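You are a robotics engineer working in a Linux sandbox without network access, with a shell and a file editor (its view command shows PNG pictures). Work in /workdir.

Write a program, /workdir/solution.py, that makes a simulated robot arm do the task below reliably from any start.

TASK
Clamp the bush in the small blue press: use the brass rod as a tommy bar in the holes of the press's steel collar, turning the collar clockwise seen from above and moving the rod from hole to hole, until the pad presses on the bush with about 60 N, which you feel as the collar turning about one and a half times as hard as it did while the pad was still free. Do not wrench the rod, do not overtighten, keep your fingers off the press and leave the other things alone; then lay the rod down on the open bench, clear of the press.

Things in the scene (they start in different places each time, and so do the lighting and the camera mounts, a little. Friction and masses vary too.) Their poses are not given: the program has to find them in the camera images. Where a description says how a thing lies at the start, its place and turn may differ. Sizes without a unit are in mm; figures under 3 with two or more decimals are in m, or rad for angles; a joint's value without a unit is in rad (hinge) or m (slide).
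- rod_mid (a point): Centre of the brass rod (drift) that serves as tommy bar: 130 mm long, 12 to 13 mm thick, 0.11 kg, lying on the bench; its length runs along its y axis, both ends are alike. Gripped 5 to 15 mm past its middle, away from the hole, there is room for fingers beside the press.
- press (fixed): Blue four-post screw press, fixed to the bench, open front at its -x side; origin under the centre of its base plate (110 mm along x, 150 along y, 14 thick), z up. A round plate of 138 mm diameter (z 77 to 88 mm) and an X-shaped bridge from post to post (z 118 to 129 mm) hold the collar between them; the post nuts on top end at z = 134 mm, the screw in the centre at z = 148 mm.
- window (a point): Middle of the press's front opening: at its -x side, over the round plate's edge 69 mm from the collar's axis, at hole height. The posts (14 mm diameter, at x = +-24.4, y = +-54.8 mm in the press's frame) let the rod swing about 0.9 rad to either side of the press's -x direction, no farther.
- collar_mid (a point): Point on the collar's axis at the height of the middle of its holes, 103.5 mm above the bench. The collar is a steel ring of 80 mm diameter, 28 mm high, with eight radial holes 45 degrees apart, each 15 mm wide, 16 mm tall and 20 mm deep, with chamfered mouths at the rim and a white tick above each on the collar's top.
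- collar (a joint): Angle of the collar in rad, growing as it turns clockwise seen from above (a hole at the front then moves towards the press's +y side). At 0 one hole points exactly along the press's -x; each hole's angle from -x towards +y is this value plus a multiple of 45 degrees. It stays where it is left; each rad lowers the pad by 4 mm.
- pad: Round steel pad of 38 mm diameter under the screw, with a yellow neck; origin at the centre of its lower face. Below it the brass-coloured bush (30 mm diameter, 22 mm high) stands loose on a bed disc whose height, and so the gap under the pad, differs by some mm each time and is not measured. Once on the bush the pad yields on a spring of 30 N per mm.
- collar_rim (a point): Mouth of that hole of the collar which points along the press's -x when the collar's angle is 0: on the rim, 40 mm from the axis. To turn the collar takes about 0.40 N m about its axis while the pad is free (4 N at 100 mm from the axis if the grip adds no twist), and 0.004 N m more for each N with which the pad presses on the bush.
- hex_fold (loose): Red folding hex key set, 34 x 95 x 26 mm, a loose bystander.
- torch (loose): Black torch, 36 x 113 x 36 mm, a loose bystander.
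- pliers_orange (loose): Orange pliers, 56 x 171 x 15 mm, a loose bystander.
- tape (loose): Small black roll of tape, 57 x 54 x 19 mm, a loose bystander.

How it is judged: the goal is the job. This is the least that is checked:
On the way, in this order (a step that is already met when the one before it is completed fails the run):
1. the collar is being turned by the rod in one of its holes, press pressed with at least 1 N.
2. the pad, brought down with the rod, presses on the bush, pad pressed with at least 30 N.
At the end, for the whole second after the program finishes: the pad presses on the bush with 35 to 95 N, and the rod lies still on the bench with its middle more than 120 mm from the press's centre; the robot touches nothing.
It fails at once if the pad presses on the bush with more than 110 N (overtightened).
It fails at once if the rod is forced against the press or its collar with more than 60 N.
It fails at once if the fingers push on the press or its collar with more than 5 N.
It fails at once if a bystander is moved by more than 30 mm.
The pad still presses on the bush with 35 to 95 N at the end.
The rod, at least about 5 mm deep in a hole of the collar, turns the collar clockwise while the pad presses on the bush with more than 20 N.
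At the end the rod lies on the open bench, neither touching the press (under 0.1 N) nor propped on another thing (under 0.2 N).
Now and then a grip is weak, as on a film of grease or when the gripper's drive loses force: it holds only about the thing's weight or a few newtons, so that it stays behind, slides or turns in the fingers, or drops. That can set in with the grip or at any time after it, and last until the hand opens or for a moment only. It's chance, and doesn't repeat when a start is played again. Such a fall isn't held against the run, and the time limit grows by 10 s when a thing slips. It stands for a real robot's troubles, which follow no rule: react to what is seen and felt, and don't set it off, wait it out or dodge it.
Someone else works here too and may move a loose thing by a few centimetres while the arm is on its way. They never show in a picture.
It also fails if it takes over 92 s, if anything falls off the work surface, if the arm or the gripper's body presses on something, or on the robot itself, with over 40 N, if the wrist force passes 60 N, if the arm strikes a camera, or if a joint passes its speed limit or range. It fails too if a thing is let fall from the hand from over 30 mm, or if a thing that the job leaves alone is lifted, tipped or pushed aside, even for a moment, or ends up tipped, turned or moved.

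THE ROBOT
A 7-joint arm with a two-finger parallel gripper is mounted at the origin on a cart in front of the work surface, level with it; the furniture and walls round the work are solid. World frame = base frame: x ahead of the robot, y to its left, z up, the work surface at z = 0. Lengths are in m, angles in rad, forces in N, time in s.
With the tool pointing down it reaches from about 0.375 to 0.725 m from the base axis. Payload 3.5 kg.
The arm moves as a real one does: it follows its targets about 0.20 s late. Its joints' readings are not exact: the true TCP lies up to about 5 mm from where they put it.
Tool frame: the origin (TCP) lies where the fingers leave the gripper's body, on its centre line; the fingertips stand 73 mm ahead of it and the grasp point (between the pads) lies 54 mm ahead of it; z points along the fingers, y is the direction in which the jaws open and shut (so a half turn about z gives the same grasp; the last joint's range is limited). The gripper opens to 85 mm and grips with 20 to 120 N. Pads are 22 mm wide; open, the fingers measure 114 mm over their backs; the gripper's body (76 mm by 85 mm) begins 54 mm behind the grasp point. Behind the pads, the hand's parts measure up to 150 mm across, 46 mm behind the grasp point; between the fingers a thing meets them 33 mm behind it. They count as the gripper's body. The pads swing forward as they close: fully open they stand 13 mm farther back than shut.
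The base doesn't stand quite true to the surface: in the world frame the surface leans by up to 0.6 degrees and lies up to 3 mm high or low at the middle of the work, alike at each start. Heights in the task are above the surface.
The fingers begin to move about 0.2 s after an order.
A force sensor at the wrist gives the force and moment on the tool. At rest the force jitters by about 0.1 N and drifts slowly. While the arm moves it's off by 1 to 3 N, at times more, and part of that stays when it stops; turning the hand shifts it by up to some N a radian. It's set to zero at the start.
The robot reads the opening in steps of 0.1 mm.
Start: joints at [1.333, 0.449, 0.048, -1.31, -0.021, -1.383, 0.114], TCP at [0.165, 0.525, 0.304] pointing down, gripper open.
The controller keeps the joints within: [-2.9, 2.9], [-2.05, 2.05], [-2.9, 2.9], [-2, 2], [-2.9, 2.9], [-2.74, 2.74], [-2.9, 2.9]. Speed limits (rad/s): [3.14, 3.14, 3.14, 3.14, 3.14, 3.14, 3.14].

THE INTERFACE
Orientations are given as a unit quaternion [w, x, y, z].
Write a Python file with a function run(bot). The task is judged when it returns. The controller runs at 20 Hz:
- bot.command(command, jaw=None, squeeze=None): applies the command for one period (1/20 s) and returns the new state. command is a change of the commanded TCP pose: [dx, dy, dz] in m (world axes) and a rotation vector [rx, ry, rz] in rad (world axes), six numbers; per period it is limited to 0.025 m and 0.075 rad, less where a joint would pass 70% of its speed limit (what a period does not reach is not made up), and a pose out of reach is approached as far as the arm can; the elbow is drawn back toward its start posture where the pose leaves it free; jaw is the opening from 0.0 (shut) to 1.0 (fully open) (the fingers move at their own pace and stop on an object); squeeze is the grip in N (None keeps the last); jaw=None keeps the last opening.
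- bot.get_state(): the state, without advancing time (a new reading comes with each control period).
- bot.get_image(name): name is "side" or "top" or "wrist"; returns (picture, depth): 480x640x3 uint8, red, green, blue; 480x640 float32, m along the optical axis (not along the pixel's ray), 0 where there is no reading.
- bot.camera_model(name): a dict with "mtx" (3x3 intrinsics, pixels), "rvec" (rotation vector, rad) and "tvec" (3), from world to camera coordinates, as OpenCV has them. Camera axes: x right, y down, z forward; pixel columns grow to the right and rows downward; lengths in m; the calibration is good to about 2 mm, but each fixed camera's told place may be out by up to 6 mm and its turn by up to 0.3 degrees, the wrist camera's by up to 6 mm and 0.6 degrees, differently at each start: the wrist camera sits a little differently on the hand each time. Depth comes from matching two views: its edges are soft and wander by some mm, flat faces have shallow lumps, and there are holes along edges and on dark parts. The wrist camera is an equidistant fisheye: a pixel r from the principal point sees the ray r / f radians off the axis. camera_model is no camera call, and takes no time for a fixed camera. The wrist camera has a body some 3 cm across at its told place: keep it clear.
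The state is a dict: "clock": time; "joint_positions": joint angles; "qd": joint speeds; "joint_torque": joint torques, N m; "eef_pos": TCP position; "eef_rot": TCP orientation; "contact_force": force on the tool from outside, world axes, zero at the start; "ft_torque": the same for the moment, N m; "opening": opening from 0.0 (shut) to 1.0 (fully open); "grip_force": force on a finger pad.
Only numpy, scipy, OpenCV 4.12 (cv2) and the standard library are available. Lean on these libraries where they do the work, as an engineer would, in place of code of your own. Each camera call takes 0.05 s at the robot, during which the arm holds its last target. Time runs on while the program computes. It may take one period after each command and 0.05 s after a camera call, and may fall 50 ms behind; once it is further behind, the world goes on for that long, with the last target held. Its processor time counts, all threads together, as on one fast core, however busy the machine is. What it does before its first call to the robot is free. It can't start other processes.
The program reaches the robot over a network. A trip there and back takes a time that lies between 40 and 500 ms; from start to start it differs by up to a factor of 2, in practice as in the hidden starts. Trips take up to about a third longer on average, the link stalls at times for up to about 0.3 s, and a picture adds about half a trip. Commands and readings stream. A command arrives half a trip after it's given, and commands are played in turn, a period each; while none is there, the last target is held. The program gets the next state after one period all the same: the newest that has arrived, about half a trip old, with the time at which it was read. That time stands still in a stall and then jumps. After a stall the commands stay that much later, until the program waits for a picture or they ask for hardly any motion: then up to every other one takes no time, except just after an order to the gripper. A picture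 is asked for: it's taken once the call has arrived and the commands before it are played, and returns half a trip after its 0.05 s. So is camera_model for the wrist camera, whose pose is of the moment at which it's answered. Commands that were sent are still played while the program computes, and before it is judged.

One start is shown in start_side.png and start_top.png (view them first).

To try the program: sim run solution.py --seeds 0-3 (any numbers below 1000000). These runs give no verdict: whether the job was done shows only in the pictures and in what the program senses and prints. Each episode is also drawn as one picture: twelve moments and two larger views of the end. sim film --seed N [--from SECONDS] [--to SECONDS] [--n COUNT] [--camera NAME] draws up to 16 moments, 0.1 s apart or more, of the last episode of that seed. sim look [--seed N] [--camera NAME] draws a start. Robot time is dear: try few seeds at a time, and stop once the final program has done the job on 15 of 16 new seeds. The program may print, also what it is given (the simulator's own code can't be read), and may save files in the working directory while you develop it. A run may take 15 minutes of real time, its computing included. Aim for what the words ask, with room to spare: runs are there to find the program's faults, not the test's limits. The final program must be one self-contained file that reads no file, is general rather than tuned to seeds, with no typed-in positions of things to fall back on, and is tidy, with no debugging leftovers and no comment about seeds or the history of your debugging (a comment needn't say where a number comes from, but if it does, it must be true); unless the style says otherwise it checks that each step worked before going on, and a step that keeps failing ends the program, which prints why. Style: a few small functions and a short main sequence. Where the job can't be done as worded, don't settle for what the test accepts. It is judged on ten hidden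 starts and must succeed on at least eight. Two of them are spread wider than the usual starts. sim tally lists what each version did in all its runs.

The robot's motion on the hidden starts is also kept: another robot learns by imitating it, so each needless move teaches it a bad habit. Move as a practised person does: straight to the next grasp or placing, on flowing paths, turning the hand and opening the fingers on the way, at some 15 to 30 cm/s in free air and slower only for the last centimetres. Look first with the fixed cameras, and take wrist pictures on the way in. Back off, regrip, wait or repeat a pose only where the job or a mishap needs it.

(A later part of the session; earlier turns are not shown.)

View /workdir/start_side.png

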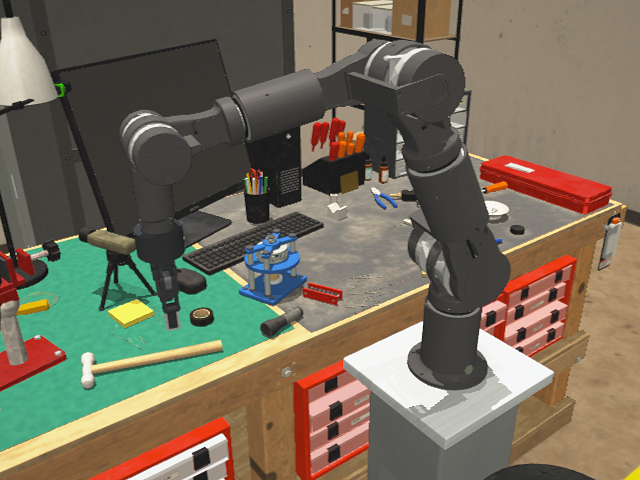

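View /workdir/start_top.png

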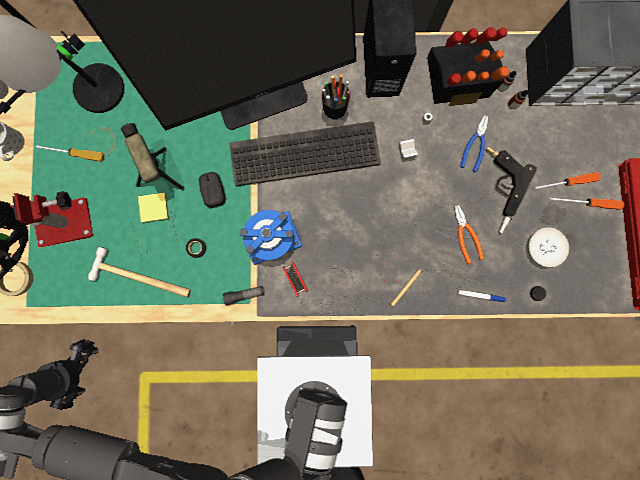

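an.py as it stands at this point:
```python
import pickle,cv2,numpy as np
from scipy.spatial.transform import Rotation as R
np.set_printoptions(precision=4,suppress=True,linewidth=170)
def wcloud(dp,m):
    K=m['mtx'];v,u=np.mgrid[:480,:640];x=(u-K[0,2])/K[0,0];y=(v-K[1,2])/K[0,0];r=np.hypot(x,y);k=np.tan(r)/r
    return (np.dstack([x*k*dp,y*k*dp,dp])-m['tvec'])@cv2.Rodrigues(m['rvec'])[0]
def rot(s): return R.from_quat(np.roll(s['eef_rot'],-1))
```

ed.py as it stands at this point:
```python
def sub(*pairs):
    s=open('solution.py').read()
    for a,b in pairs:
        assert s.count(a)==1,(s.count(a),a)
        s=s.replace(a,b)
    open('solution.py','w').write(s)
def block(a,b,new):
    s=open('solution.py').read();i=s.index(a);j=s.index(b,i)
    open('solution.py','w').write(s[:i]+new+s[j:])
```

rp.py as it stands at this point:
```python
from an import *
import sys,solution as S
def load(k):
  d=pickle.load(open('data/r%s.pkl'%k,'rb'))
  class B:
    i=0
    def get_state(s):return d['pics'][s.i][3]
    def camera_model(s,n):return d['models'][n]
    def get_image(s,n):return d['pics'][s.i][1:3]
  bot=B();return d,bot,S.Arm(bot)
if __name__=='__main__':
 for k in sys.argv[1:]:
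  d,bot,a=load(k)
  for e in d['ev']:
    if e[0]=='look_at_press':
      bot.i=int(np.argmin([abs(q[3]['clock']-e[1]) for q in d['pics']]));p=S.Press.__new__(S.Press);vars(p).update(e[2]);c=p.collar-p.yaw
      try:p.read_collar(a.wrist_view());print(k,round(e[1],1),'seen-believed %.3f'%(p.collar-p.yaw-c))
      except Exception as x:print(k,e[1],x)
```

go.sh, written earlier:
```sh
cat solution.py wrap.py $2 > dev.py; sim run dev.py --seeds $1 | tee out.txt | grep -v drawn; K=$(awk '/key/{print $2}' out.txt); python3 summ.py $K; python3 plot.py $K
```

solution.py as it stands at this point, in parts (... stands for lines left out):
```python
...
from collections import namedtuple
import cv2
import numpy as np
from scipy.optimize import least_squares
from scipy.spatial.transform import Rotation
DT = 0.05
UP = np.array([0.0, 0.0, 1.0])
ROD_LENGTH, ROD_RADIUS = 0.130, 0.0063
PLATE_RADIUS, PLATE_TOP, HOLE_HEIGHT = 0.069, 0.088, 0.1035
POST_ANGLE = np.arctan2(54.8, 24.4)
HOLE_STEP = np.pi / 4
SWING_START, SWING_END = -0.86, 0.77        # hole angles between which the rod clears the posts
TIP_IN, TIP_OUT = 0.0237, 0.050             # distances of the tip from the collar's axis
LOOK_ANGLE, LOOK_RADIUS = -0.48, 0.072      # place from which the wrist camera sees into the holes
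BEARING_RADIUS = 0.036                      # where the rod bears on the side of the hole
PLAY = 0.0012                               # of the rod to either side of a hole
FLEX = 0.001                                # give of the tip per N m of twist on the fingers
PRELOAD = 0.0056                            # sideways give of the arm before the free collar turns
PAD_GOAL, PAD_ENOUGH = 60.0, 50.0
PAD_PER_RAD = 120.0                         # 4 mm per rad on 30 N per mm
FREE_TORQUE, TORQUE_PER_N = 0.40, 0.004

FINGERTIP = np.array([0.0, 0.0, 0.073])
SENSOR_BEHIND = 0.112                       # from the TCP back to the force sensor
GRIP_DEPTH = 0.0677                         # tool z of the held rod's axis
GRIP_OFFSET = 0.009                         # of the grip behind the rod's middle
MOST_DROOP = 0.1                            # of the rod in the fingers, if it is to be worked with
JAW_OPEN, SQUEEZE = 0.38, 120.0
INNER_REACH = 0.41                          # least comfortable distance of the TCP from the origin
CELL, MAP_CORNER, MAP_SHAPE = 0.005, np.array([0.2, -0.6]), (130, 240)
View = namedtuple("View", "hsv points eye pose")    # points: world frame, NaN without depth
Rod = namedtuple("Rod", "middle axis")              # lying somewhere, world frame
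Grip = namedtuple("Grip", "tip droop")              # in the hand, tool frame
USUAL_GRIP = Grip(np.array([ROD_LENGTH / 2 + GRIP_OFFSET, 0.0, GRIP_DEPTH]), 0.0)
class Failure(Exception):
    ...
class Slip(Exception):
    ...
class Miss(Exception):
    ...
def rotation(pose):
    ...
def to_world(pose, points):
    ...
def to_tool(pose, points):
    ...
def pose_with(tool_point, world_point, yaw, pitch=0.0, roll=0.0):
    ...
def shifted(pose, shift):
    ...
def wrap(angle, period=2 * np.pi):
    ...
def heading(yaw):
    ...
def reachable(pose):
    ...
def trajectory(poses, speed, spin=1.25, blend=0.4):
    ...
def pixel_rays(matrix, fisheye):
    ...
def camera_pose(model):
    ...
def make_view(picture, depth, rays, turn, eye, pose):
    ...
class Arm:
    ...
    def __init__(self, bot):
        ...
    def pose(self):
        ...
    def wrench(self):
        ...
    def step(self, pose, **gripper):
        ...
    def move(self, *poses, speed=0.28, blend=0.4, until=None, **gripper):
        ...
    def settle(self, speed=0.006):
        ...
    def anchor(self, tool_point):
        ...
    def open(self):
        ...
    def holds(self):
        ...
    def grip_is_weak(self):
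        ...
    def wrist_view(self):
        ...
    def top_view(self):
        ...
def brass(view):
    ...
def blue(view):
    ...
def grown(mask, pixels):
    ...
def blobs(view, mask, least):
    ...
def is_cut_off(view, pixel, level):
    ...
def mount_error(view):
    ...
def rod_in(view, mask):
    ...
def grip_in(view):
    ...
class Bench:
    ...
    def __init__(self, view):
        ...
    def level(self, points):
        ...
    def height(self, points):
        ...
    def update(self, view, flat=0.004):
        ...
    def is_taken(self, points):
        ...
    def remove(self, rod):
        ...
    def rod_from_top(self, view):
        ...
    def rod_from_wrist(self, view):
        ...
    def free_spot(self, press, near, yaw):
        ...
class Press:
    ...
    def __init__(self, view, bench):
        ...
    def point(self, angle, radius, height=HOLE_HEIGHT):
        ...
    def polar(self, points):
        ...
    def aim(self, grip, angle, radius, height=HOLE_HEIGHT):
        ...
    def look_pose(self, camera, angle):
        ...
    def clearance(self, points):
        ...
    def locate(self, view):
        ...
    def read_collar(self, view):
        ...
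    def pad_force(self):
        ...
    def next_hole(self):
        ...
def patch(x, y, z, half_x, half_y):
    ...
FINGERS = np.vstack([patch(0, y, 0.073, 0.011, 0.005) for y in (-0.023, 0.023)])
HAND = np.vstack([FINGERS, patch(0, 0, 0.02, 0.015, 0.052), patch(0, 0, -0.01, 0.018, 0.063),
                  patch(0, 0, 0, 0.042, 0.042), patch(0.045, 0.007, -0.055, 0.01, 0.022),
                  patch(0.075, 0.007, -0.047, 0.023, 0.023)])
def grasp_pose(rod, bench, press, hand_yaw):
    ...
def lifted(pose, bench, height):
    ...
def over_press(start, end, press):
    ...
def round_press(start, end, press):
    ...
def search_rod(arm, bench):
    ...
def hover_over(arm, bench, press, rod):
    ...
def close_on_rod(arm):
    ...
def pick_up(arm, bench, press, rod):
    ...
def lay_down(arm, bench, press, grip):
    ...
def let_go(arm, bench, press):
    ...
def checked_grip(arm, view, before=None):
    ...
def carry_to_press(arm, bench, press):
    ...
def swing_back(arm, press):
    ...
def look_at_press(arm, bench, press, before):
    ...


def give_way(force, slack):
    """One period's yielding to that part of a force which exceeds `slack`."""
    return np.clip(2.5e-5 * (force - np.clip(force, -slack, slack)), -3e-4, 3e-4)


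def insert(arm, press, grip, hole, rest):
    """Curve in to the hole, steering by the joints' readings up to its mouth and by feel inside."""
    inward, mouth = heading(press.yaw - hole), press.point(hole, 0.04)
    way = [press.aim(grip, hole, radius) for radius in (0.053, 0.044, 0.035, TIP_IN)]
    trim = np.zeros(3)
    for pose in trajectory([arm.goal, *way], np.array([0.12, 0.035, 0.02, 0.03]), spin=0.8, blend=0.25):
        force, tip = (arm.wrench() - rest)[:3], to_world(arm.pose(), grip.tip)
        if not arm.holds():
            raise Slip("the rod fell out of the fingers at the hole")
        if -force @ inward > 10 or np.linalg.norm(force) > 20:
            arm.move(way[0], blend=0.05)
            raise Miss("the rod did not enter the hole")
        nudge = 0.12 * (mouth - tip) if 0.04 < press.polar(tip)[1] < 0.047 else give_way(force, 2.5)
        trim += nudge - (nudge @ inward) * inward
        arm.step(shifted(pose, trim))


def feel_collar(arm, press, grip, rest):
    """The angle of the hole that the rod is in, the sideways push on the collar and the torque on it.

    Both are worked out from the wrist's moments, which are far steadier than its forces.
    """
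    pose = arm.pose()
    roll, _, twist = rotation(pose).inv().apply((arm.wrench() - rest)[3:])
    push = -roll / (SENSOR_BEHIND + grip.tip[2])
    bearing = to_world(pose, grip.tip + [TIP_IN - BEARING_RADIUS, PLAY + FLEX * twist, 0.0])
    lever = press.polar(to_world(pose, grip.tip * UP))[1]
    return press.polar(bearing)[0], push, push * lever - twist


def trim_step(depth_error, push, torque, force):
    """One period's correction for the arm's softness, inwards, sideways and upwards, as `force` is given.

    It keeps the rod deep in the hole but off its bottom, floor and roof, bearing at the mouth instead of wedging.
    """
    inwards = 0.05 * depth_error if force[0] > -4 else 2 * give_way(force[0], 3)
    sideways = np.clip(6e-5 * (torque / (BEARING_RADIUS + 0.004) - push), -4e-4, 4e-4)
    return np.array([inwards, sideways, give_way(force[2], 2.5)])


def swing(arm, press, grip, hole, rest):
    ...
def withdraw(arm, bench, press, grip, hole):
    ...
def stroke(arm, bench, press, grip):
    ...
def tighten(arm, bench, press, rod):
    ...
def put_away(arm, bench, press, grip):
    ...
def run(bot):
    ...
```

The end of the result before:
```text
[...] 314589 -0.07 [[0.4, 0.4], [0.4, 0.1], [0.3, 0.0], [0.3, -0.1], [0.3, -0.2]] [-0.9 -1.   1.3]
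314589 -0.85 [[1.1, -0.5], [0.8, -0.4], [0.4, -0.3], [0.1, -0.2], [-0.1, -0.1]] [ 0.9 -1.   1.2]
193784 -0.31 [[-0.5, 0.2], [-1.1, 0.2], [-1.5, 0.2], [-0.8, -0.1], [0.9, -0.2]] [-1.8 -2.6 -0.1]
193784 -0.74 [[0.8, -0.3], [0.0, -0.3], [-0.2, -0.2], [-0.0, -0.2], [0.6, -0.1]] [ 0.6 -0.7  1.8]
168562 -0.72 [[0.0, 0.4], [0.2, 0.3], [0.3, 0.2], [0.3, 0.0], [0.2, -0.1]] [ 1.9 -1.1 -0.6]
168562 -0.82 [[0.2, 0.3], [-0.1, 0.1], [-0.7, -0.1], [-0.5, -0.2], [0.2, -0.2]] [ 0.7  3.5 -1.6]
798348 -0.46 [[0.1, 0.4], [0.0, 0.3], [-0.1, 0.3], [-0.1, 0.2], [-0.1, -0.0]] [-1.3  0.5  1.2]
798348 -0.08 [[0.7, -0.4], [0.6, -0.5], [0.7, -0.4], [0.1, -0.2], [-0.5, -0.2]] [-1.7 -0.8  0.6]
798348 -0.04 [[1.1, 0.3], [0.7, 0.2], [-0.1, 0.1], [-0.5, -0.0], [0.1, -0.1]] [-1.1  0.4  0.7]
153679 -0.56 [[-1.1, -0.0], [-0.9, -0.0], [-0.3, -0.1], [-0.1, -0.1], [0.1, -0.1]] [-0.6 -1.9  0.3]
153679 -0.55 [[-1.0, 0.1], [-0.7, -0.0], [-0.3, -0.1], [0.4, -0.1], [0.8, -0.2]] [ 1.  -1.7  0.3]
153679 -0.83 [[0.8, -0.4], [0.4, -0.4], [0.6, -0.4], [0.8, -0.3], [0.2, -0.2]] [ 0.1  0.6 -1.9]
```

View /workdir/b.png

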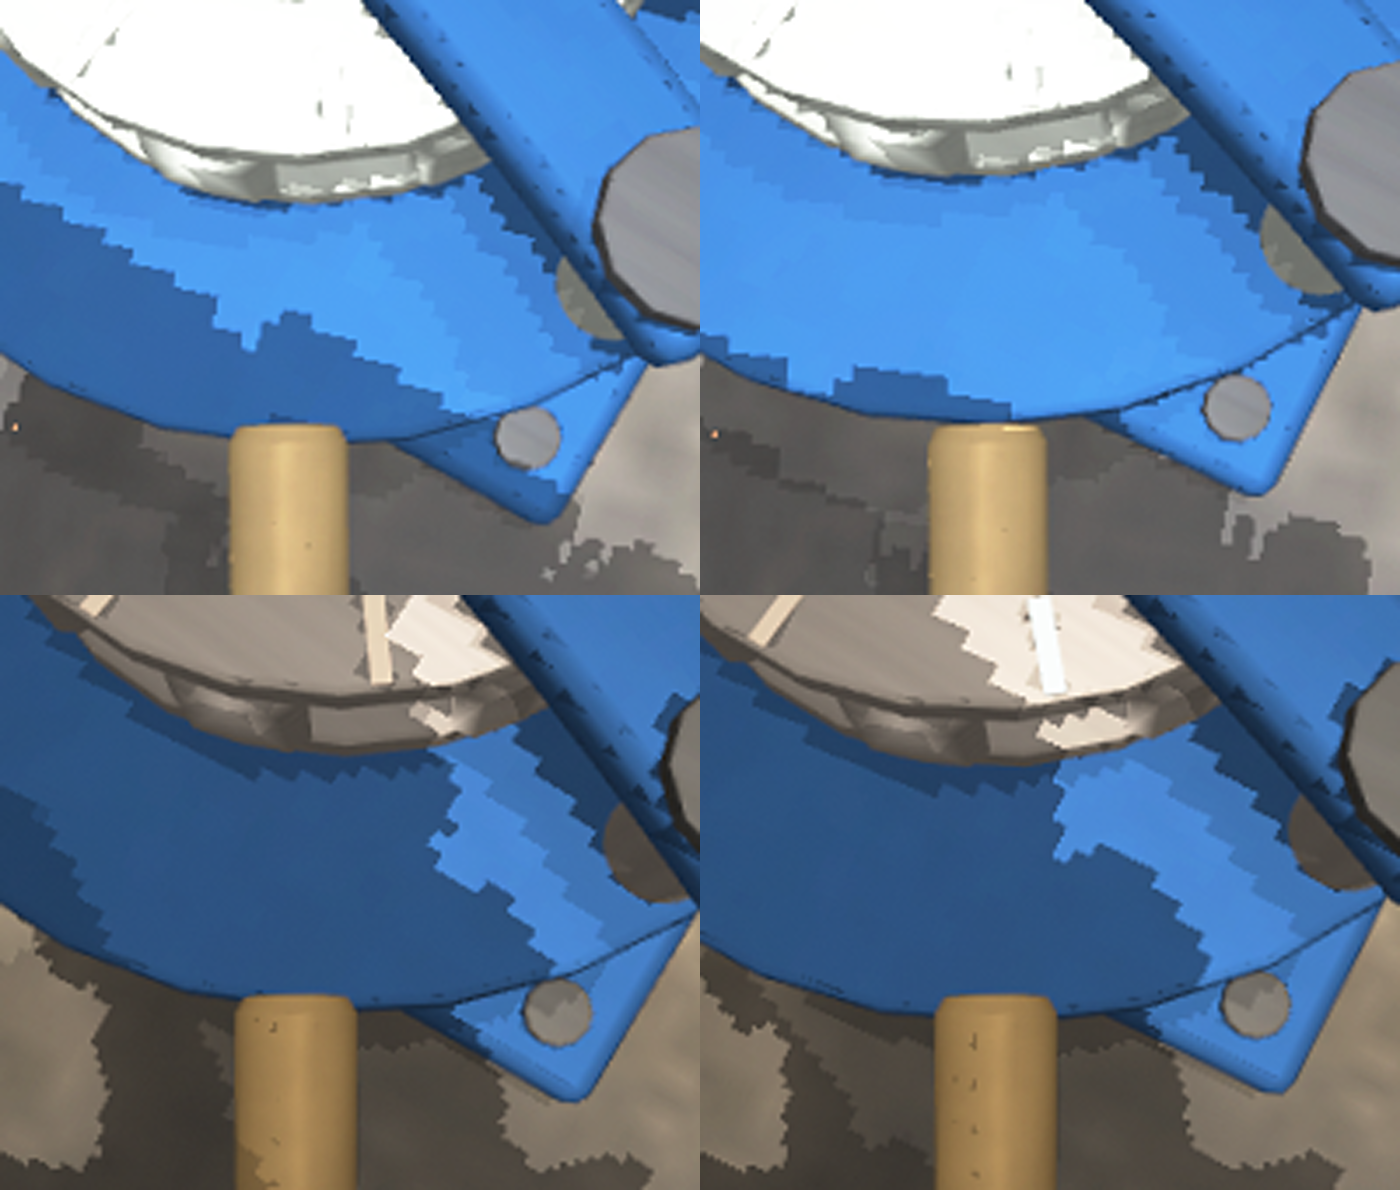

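```bash
cd /workdir; python3 -c "
from an import *
for k,t0,t1 in(('237280',7.9,9.35),('237280',11.2,11.8),('297368',8.8,9.4)):
  d=pickle.load(open('data/r%s.pkl'%k,'rb'));print()
  for t,g,s in d['log']:
    if t0<s['clock']<t1:print('%.2f'%s['clock'],g[[2,4]],s['eef_pos'][2].round(4),(rot(s)*R.from_euler('x',np.pi)).as_euler('ZYX')[1:],s['qd'].round(3))
"
```

```text

7.93 [0.174 0.   ] 0.1742 [-0.0055 -0.0043] [-0.063 -0.056  0.098 -0.011 -0.081  0.04   0.068]
7.98 [0.174 0.   ] 0.1743 [-0.0065 -0.0049] [-0.067 -0.054  0.099 -0.023 -0.08   0.02   0.064]
8.03 [0.174 0.   ] 0.1743 [-0.0063 -0.0047] [-0.064 -0.055  0.097 -0.028 -0.079  0.019  0.059]
8.28 [ 0.1744 -0.0005] 0.1741 [-0.0056 -0.0043] [-0.042 -0.031  0.058 -0.017 -0.047  0.012  0.031]
8.32 [ 0.1741 -0.0023] 0.174 [-0.0056 -0.0043] [-0.036 -0.023  0.048 -0.01  -0.037  0.01   0.024]
8.38 [ 0.1733 -0.006 ] 0.174 [-0.0055 -0.0043] [-0.038 -0.021  0.053 -0.006 -0.038  0.01   0.014]
8.43 [ 0.1724 -0.0106] 0.1739 [-0.0057 -0.0042] [-0.059 -0.018  0.077  0.    -0.039  0.02   0.001]
8.47 [ 0.1717 -0.0143] 0.1735 [-0.0058 -0.004 ] [-0.09  -0.006  0.12   0.001 -0.045  0.026 -0.083]
8.53 [ 0.1713 -0.0163] 0.1727 [-0.0048 -0.0021] [-0.187 -0.001  0.165  0.043 -0.051 -0.053 -0.16 ]
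8.57 [ 0.1712 -0.0169] 0.1724 [-0.0051 -0.0001] [-0.233  0.002  0.198  0.097 -0.052  0.067 -0.215]
8.62 [ 0.1711 -0.0169] 0.1726 [-0.0106 -0.001 ] [-0.241  0.017  0.21   0.123 -0.055  0.057 -0.206]
8.68 [ 0.1711 -0.0169] 0.1724 [-0.0149 -0.0018] [-0.24   0.03   0.206  0.112 -0.058  0.048 -0.156]
8.72 [ 0.1711 -0.0169] 0.172 [-0.0178 -0.0025] [-0.223  0.031  0.192  0.103 -0.064  0.031 -0.089]
8.78 [ 0.1711 -0.0169] 0.1717 [-0.0195 -0.003 ] [-0.177  0.028  0.156  0.086 -0.085  0.027 -0.031]
8.82 [ 0.1711 -0.0169] 0.1714 [-0.0209 -0.0039] [-0.12   0.022  0.175  0.082 -0.061  0.007 -0.   ]
8.88 [ 0.1711 -0.0169] 0.1711 [-0.0215 -0.0038] [-0.103  0.012  0.158  0.069 -0.077  0.003  0.035]
8.93 [ 0.1711 -0.0169] 0.171 [-0.0219 -0.0039] [-0.092  0.006  0.15   0.06  -0.08   0.     0.051]
8.97 [ 0.1711 -0.0169] 0.1708 [-0.0221 -0.0041] [-0.087  0.001  0.142  0.05  -0.08   0.001  0.062]
9.03 [ 0.1711 -0.0169] 0.1707 [-0.0221 -0.0042] [-0.082  0.001  0.14   0.042 -0.083  0.001  0.07 ]
9.07 [ 0.1711 -0.0169] 0.1704 [-0.0217 -0.0043] [-0.082 -0.     0.138  0.035 -0.084  0.     0.072]
9.12 [ 0.1712 -0.0169] 0.1701 [-0.0212 -0.0044] [-0.08   0.001  0.136  0.031 -0.084  0.002  0.074]
9.17 [ 0.1713 -0.0169] 0.1699 [-0.0207 -0.0045] [-0.079 -0.     0.135  0.029 -0.085 -0.001  0.077]
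9.22 [ 0.1714 -0.0169] 0.1695 [-0.0193 -0.0043] [-0.082 -0.006  0.131  0.026 -0.091 -0.078  0.187]
9.28 [ 0.1716 -0.0169] 0.1693 [-0.0171 -0.0039] [-0.086 -0.018  0.123  0.01  -0.093 -0.021  0.074]
9.32 [ 0.1716 -0.0169] 0.1692 [-0.0152 -0.0036] [-0.087 -0.02   0.127  0.013 -0.106 -0.03   0.062]

11.21 [ 0.1711 -0.0163] 0.1711 [-0.0214 -0.0046] [-0.237  0.055  0.142  0.13  -0.037 -0.028 -0.228]
11.26 [ 0.1711 -0.0163] 0.1712 [-0.022  -0.0052] [-0.128  0.054  0.131  0.118 -0.026 -0.035 -0.137]
11.31 [ 0.1711 -0.0163] 0.1711 [-0.0226 -0.0047] [-0.097  0.053  0.121  0.107 -0.031 -0.03  -0.077]
11.36 [ 0.1711 -0.0163] 0.171 [-0.0227 -0.0046] [-0.075  0.047  0.107  0.092 -0.035 -0.028 -0.032]
11.41 [ 0.1711 -0.0163] 0.1709 [-0.0226 -0.0045] [-0.062  0.039  0.095  0.079 -0.034 -0.025 -0.004]
11.46 [ 0.1711 -0.0163] 0.1708 [-0.0224 -0.0045] [-0.053  0.032  0.089  0.067 -0.037 -0.023  0.001]
11.51 [ 0.1711 -0.0163] 0.1708 [-0.0222 -0.0044] [-0.05   0.026  0.085  0.059 -0.038 -0.019  0.027]
11.56 [ 0.1711 -0.0163] 0.1707 [-0.0221 -0.0044] [-0.048  0.019  0.082  0.05  -0.04  -0.016  0.034]
11.61 [ 0.1711 -0.0163] 0.1707 [-0.022  -0.0044] [-0.046  0.016  0.08   0.045 -0.039 -0.015  0.038]
11.66 [ 0.1711 -0.0163] 0.1706 [-0.0219 -0.0043] [-0.049  0.014  0.081  0.044 -0.039 -0.013  0.042]
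11.70 [ 0.1711 -0.0163] 0.1706 [-0.0218 -0.0043] [-0.049  0.014  0.08   0.042 -0.04  -0.016  0.043]
11.76 [ 0.1711 -0.0163] 0.1706 [-0.0217 -0.0043] [-0.049  0.014  0.079  0.041 -0.04  -0.016  0.044]

8.81 [ 0.1739 -0.0115] 0.1738 [-0.0179 -0.0088] [-0.124  0.029  0.176  0.116 -0.099 -0.042  0.014]
8.86 [ 0.1739 -0.0115] 0.1738 [-0.0179 -0.0079] [-0.109  0.017  0.158  0.079 -0.09  -0.044  0.047]
8.90 [ 0.1739 -0.0115] 0.1737 [-0.0175 -0.0073] [-0.066  0.011  0.137  0.06  -0.106 -0.032  0.067]
8.96 [ 0.1739 -0.0115] 0.1736 [-0.0176 -0.0064] [-0.042  0.003  0.145  0.048 -0.081 -0.024  0.075]
9.01 [ 0.1739 -0.0115] 0.1735 [-0.0176 -0.0058] [-0.036  0.001  0.13   0.036 -0.085 -0.018  0.08 ]
9.06 [ 0.1738 -0.0115] 0.1733 [-0.0173 -0.0054] [-0.033  0.001  0.126  0.026 -0.083 -0.014  0.083]
9.11 [ 0.1739 -0.0115] 0.173 [-0.0168 -0.0048] [-0.033  0.001  0.12   0.021 -0.081 -0.01   0.082]
9.16 [ 0.1739 -0.0115] 0.1727 [-0.0163 -0.0042] [-0.033 -0.     0.118  0.015 -0.079 -0.006  0.08 ]
9.21 [ 0.174  -0.0115] 0.1724 [-0.0158 -0.0036] [-0.035  0.001  0.113  0.013 -0.076 -0.006  0.079]
9.26 [ 0.1741 -0.0115] 0.1721 [-0.0152 -0.003 ] [-0.035  0.001  0.114  0.012 -0.081 -0.007  0.092]
9.31 [ 0.1741 -0.0115] 0.1718 [-0.0126 -0.    ] [-0.062 -0.009  0.11   0.009 -0.061 -0.12   0.077]
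9.36 [ 0.1741 -0.0115] 0.1718 [-0.0112  0.0017] [-0.048 -0.014  0.096  0.008 -0.099 -0.001  0.069]
9.36 [ 0.1741 -0.0115] 0.1718 [-0.0112  0.0017] [-0.048 -0.014  0.096  0.008 -0.099 -0.001  0.069]
```

```bash
cd /workdir; python3 - <<'E'
from ed import *
block("def insert(","def feel_collar",'''def slide_in(arm, press, grip, hole, rest, start):
    """Curve in to the hole, steering by the joints' readings up to its mouth and by feel inside. False if blocked."""
    inward, mouth = heading(press.yaw - hole), press.point(hole, 0.04, HOLE_HEIGHT + SAG)
    way = [press.aim(grip, hole, radius, HOLE_HEIGHT + SAG) for radius in (start, 0.044, 0.035, TIP_IN)]
    trim = np.zeros(3)
    for pose in trajectory([arm.goal, *way], np.array([0.12, 0.035, 0.02, 0.03]), spin=0.8, blend=0.25):
        force, tip = (arm.wrench() - rest)[:3], to_world(arm.pose(), grip.tip)
        if not arm.holds():
            raise Slip("the rod fell out of the fingers at the hole")
        if -force @ inward > 6.5 or np.linalg.norm(force) > 20:
            return False
        nudge = 0.12 * (mouth - tip) if 0.04 < press.polar(tip)[1] < 0.047 else give_way(force, 2.5)
        trim += nudge - (nudge @ inward) * inward
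        arm.step(shifted(pose, trim))
    return True


def insert(arm, press, grip, hole, rest):
    """Put the rod in the hole; if it catches on the mouth, ease back and try once more."""
    for start in (0.053, 0.046):
        if slide_in(arm, press, grip, hole, rest, start):
            return
        arm.move(press.aim(grip, hole, 0.046), blend=0.05)
        arm.settle()
    raise Miss("the rod did not enter the hole")


''')
sub(("PRELOAD = 0.0056 ","SAG = 0.0004                                # of the tip on its way to a hole\nPRELOAD = 0.0056 "),
('''    """One period's correction for the arm's softness, inwards, sideways and upwards, as `force` is given.
''','''    """One period's correction for the arm's softness. Like `force`, it is [inwards, sideways, upwards].
'''),
("    Both are worked out from","    Push and torque are worked out from"))
E
awk 'length>120' solution.py; bash go.sh 47 quiet.py; sim run solution.py --seeds 100-105
```

```text
seed 47: ran (26.54 s, 0.07 s of it while the program computed)
  peaks (forces smoothed over 0.04 s; joint_speed as a share of its limit): {'wrist_N': 19.2, 'joint_speed': 0.49}
  printed:
    13.8 stroke tip [74.1  0.4 69.7] droop 0.021 | c [559.2 -38.8] b -0.6 yaw -0.319 col 1.546 pad 0
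    22.1 stroke tip [74.1  0.5 69.6] droop 0.017 | c [559.4 -38.7] b -0.5 yaw -0.318 col 2.981 pad 59
    Done: the pad presses on the bush with about 59 N.
    key 237280
1 run
237280 {'other': 4, 'pick_up': 2, 'close_on': 24, 'carry': 18, 'insert': 3, 'swing': 16, 'withdraw': 17, 'swing_back': 3, 'lay_down': 3} q4 -1.909
seed 100: ran (25.91 s)
  peaks (forces smoothed over 0.04 s; joint_speed as a share of its limit): {'wrist_N': 17.62, 'joint_speed': 0.49}
  printed:
    Done: the pad presses on the bush with about 58 N.
seed 101: ran (29.54 s)
  peaks (forces smoothed over 0.04 s; joint_speed as a share of its limit): {'wrist_N': 15.87, 'joint_speed': 0.53}
  printed:
    6.5 s: the grip gave way on the way to the press.
    Done: the pad presses on the bush with about 59 N.
seed 102: ran (26.96 s)
  peaks (forces smoothed over 0.04 s; joint_speed as a share of its limit): {'wrist_N': 17.47, 'joint_speed': 0.51}; upsets: ['rod was moved 26 mm at 3.4 s']
  printed:
    Done: the pad presses on the bush with about 60 N.
seed 103: ran (35.17 s, 0.05 s of it while the program computed)
  peaks (forces smoothed over 0.04 s; joint_speed as a share of its limit): {'wrist_N': 23.73, 'joint_speed': 0.51}; upsets: ['rod was moved 18 mm at 3.0 s']
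  printed:
    7.8 s: the grip gave way on the way to the press.
    11.9 s: the grip gave way on the way to the press.
    Done: the pad presses on the bush with about 58 N.
seed 104: ran (25.71 s)
  peaks (forces smoothed over 0.04 s; joint_speed as a share of its limit): {'wrist_N': 19.68, 'joint_speed': 0.52}
  printed:
    Done: the pad presses on the bush with about 59 N.
seed 105: ran (27.59 s)
  peaks (forces smoothed over 0.04 s; joint_speed as a share of its limit): {'wrist_N': 16.39, 'joint_speed': 0.56}; upsets: ['rod was moved 29 mm at 3.3 s']
  printed:
    Done: the pad presses on the bush with about 59 N.
seed 100 drawn, picture: /workdir/pics/film_40_100.png
seed 101 drawn, picture: /workdir/pics/film_40_101.png
seed 102 drawn, picture: /workdir/pics/film_40_102.png
seed 103 drawn, picture: /workdir/pics/film_40_103.png
seed 104 drawn, picture: /workdir/pics/film_40_104.png
seed 105 drawn, picture: /workdir/pics/film_40_105.png
6 run
```

```bash
cd /workdir; sim run solution.py --seeds 106-110 | grep -v drawn; sim run solution.py --seeds 111-115 | grep -v drawn; cat > ends.py <<'E'
import cv2,numpy as np,glob,sys
o=[]
for s in range(int(sys.argv[1]),int(sys.argv[1])+16):
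    a=cv2.imread(sorted(glob.glob('pics/film_*_%d.png'%s))[-1])[675:1050,50:550].copy();cv2.putText(a,str(s),(5,365),0,.7,(255,255,255),2);o.append(a)
cv2.imwrite('b.png',np.vstack([np.hstack(o[i:i+4]) for i in range(0,16,4)]))
E
python3 ends.py 100
```

View /workdir/b.png

```text
seed 106: ran (26.85 s)
  peaks (forces smoothed over 0.04 s; joint_speed as a share of its limit): {'wrist_N': 18.17, 'joint_speed': 0.51}
  printed:
    Done: the pad presses on the bush with about 59 N.
seed 107: ran (27.25 s)
  peaks (forces smoothed over 0.04 s; joint_speed as a share of its limit): {'wrist_N': 16.41, 'joint_speed': 0.54}
  printed:
    Done: the pad presses on the bush with about 58 N.
seed 108: ran (27.3 s)
  peaks (forces smoothed over 0.04 s; joint_speed as a share of its limit): {'wrist_N': 17.5, 'joint_speed': 0.51}; upsets: ['rod was moved 27 mm at 3.2 s']
  printed:
    Done: the pad presses on the bush with about 59 N.
seed 109: ran (25.77 s)
  peaks (forces smoothed over 0.04 s; joint_speed as a share of its limit): {'wrist_N': 23.28, 'joint_speed': 0.54}
  printed:
    Done: the pad presses on the bush with about 58 N.
seed 110: ran (32.62 s)
  peaks (forces smoothed over 0.04 s; joint_speed as a share of its limit): {'wrist_N': 18.94, 'joint_speed': 0.52}
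  printed:
    7.3 s: the grip gave way on the way to the press.
    12.4 s: the collar's holes cannot be made out.
    Done: the pad presses on the bush with about 58 N.
5 run
seed 111: ran (26.33 s)
  peaks (forces smoothed over 0.04 s; joint_speed as a share of its limit): {'wrist_N': 19.24, 'joint_speed': 0.55}
  printed:
    Done: the pad presses on the bush with about 59 N.
seed 112: ran (26.38 s)
  peaks (forces smoothed over 0.04 s; joint_speed as a share of its limit): {'wrist_N': 19.76, 'joint_speed': 0.5}
  printed:
    Done: the pad presses on the bush with about 59 N.
seed 113: ran (24.84 s)
  peaks (forces smoothed over 0.04 s; joint_speed as a share of its limit): {'wrist_N': 16.41, 'joint_speed': 0.49}
  printed:
    Done: the pad presses on the bush with about 59 N.
seed 114: ran (26.15 s)
  peaks (forces smoothed over 0.04 s; joint_speed as a share of its limit): {'wrist_N': 15.34, 'joint_speed': 0.55}
  printed:
    Done: the pad presses on the bush with about 59 N.
seed 115: ran (34.82 s)
  peaks (forces smoothed over 0.04 s; joint_speed as a share of its limit): {'wrist_N': 17.28, 'joint_speed': 0.5}
  printed:
    11.2 s: the rod did not enter the hole.
    12.2 s: the rod has shifted in the fingers.
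    Done: the pad presses on the bush with about 59 N.
5 run
```

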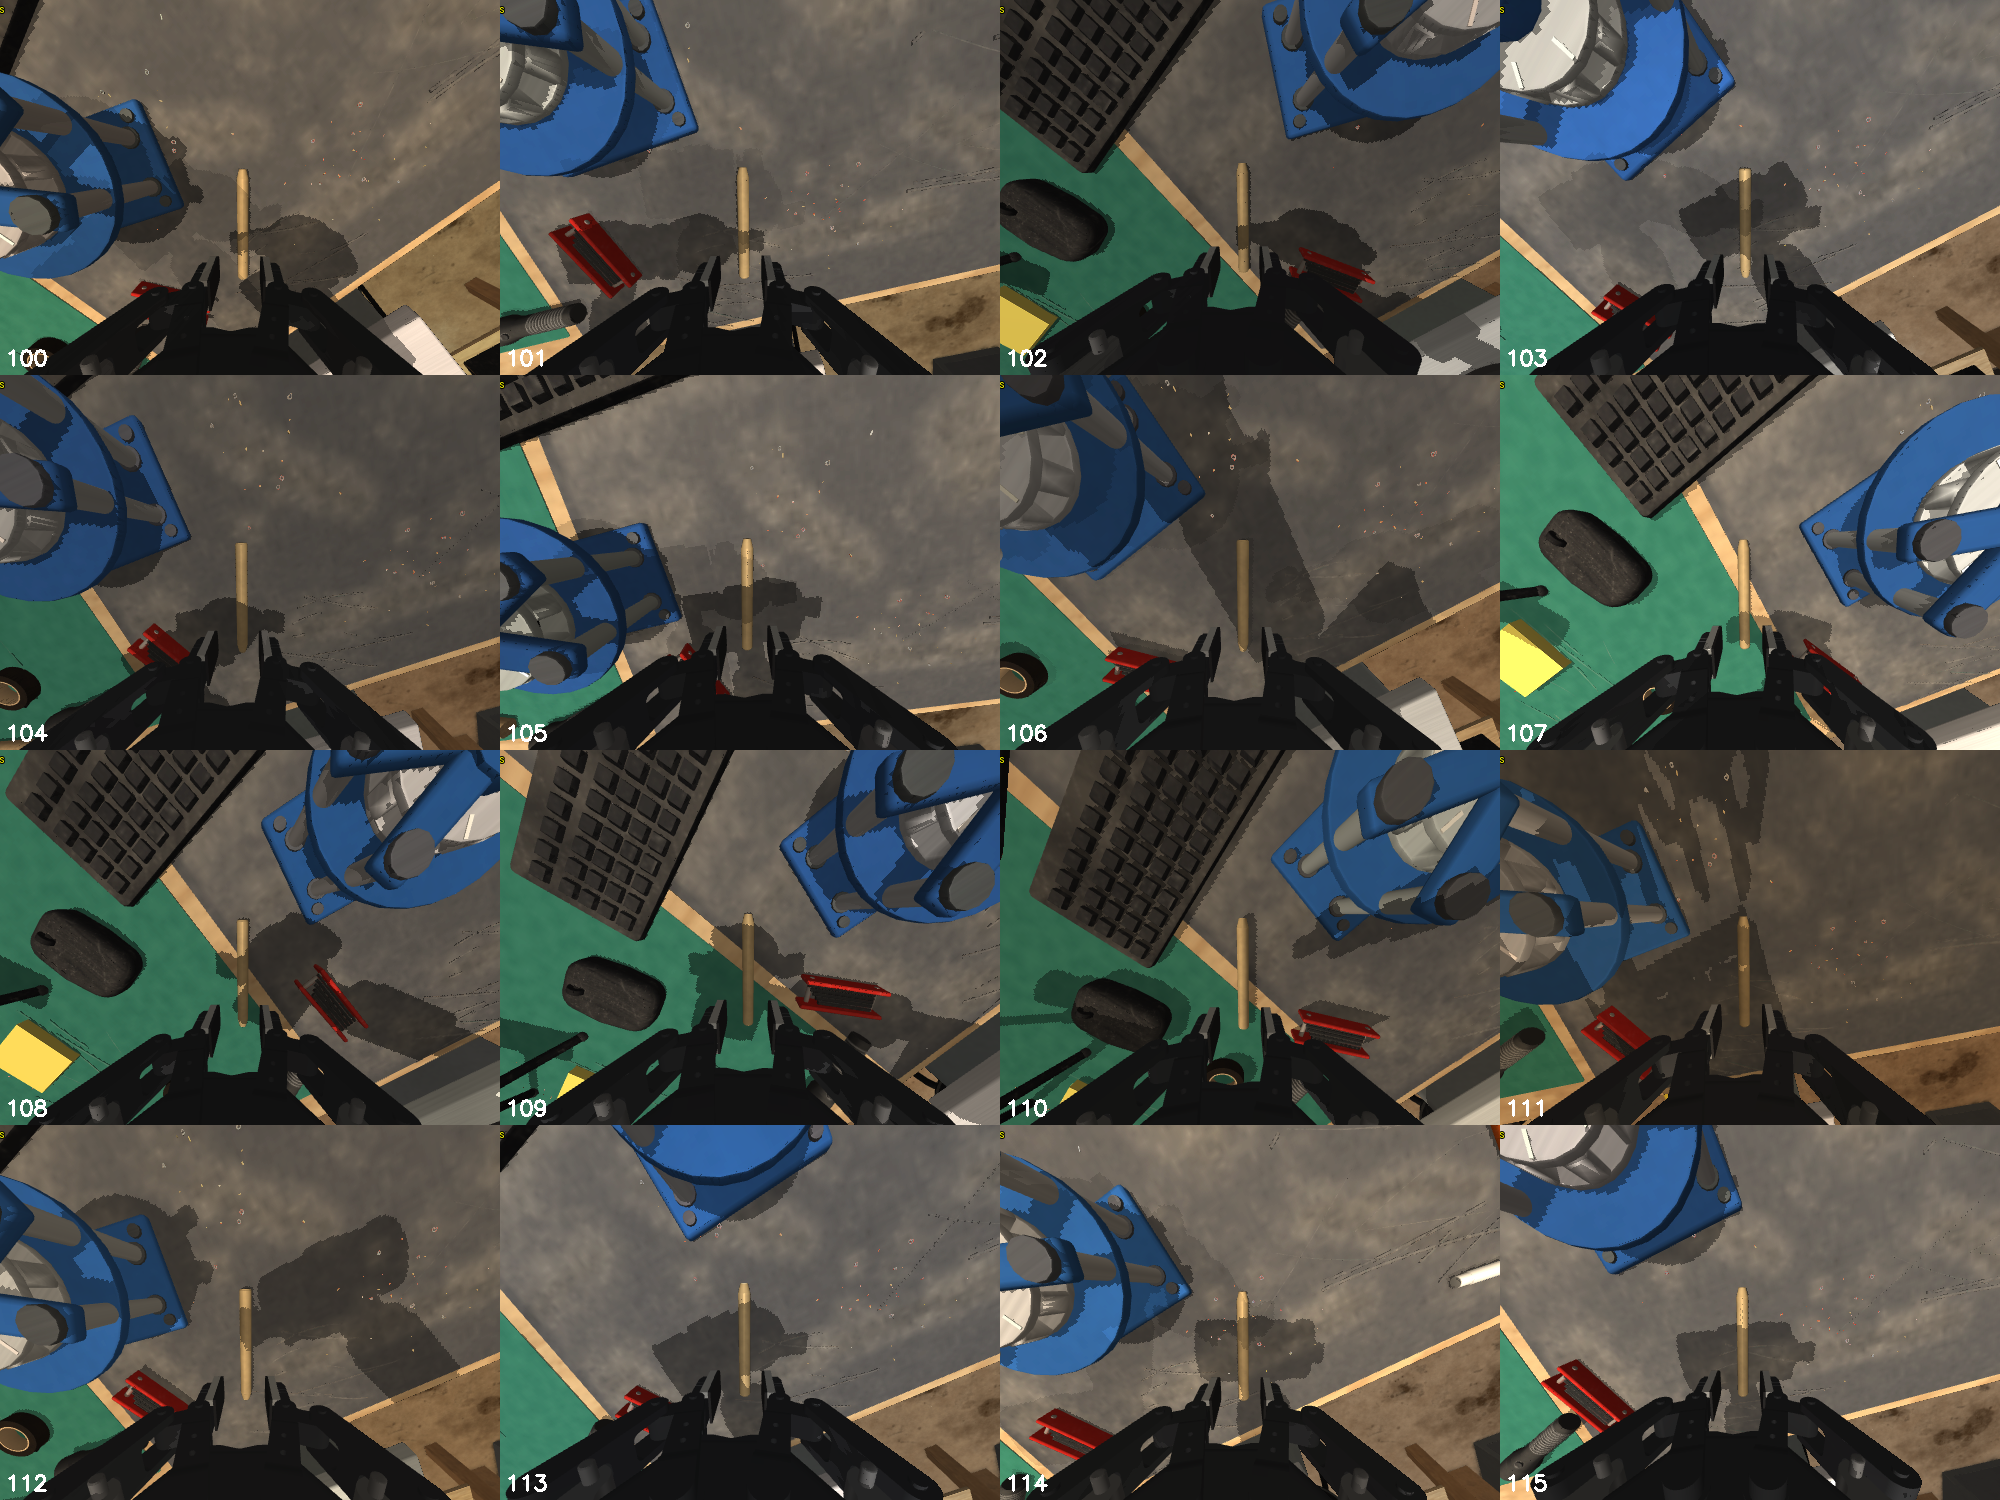

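```bash
cd /workdir; sim film --seed 115 --from 8 --to 17 --n 8 --camera wrist; sim film --seed 110 --from 6.5 --to 14.5 --n 8 --camera wrist; sim film --seed 103 --from 7 --to 15 --n 8 --camera wrist; sim film --seed 101 --from 6 --to 10 --n 4 --camera wrist; python3 -c "
from rp import *
import glob
cv2.imwrite('b.png',np.vstack([(lambda a:cv2.resize(a,(1400,a.shape[0]*1400//a.shape[1])))(cv2.imread(glob.glob('pics/part_*_%d.png'%s)[-1])) for s in(115,110,103,101)]))
ls=np.linalg.lstsq;out=[]
def spy(A,b,**k):
  r=ls(A,b,**k);out.append((round(float(np.hypot(*r[0][:2]))*1e3,1),len(b)));return r
for f in glob.glob('data/r*.pkl'):
  if f[6:12] in '955289 886084 948348 967187'.split():continue
  d,b,a=load(f[6:12])
  for e in d['ev']:
    if e[0]=='look_at_press':
      b.i=int(np.argmin([abs(q[3]['clock']-e[1]) for q in d['pics']]));p=S.Press.__new__(S.Press);vars(p).update(e[2]);v=a.wrist_view();p.locate(v);np.linalg.lstsq=spy;p.read_collar(v);np.linalg.lstsq=ls;out[-1]+=(round(float(p.polar(v.eye)[1])*1e3),)
print(sorted(out))"; sim tally | tail -8; grep -n -i "seed\|debug\|open(" solution.py; wc -l solution.py
```

View /workdir/b.png

```text
picture: /workdir/pics/part_6_115.png
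picture: /workdir/pics/part_7_110.png
picture: /workdir/pics/part_8_103.png
picture: /workdir/pics/part_9_101.png
[(3.0, 41, 87), (3.1, 49, 73), (3.1, 50, 73), (3.2, 47, 75), (3.2, 48, 71), (3.3, 51, 75), (3.3, 51, 80), (3.4, 51, 73), (3.4, 51, 74), (3.4, 51, 74), (3.5, 49, 75), (3.5, 51, 70), (3.5, 51, 74), (3.5, 51, 74), (3.5, 51, 77), (3.6, 49, 74), (3.6, 49, 74), (3.6, 50, 73), (3.6, 51, 68), (3.6, 51, 73), (3.6, 51, 73), (3.6, 51, 73), (3.6, 51, 74), (3.6, 51, 74), (3.6, 51, 74), (3.7, 44, 84), (3.7, 49, 75), (3.7, 51, 71), (3.7, 51, 73), (3.7, 51, 73), (3.7, 51, 73), (3.7, 51, 73), (3.7, 51, 74), (3.7, 51, 74), (3.7, 51, 77), (3.8, 45, 73), (3.8, 45, 79), (3.8, 47, 70), (3.8, 47, 73), (3.8, 51, 73), (3.8, 51, 74), (3.8, 51, 78), (3.8, 51, 81), (3.8, 51, 82), (3.9, 50, 78), (3.9, 51, 73), (4.0, 50, 80), (4.0, 51, 72), (4.0, 51, 73), (4.0, 51, 74)]
version 9, dev.py: 2 runs, on seeds 30-31; peak wrist force 24 N, highest fall 26 mm, largest shift of a thing to be left alone 0 mm
version 10, dev.py: 3 runs, on seeds 34-36; peak wrist force 24 N, highest fall 97 mm, largest shift of a thing to be left alone 0 mm
version 11, dev.py: 2 runs, on seeds 37-38; peak wrist force 19 N, highest fall 25 mm, largest shift of a thing to be left alone 0 mm
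version 12, dev.py: 1 runs, on seeds 38; peak wrist force 17 N, highest fall 20 mm, largest shift of a thing to be left alone 0 mm
version 13, dev.py: 8 runs, on seeds 10,25,40-45; peak wrist force 31 N, highest fall 1 mm, largest shift of a thing to be left alone 0 mm
version 14, dev.py: 2 runs, on seeds 46-47; peak wrist force 20 N, highest fall 0 mm, largest shift of a thing to be left alone 0 mm
version 15, dev.py: 1 runs, on seeds 47; peak wrist force 19 N, highest fall 0 mm, largest shift of a thing to be left alone 0 mm
version 16, solution.py as it stands: 16 runs, on seeds 100-115; peak wrist force 24 N, highest fall 1 mm, largest shift of a thing to be left alone 0 mm
188:    def open(self):
613:    arm.open()
629:    arm.open()
849 solution.py
```

```text
read_image /workdir/b.png failed: ret.returncode=1, ret.stderr=b'convert: the picture is 1400x4200 pixels; each side may be at most 4096\n'
```

```bash
cd /workdir; python3 -c "
import cv2,numpy as np
a=cv2.imread('b.png');cv2.imwrite('b.png',cv2.resize(np.hstack([a[:2100],a[2100:]]),None,fx=.65,fy=.65,interpolation=3))"
```

View /workdir/b.png

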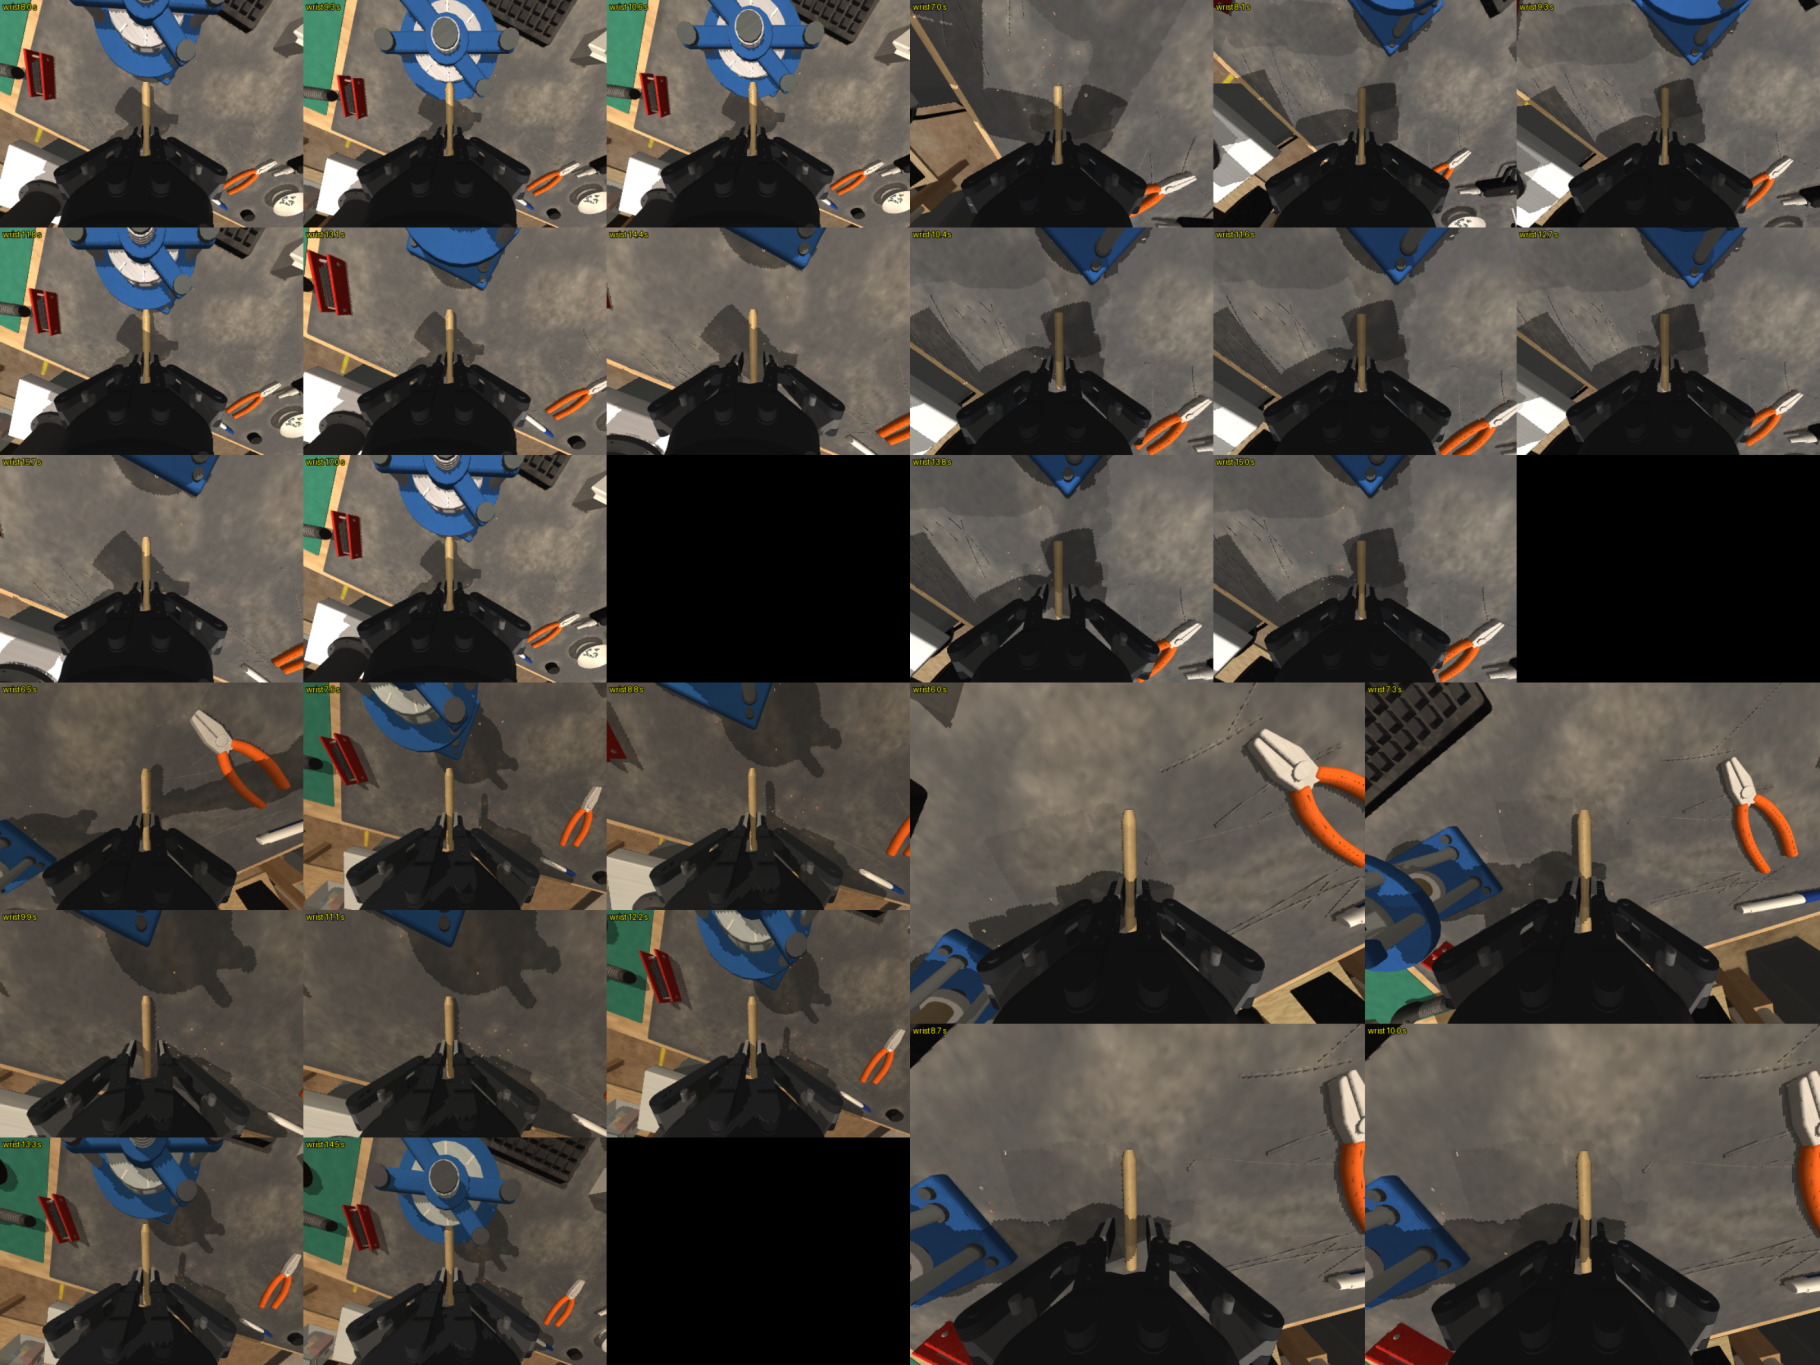

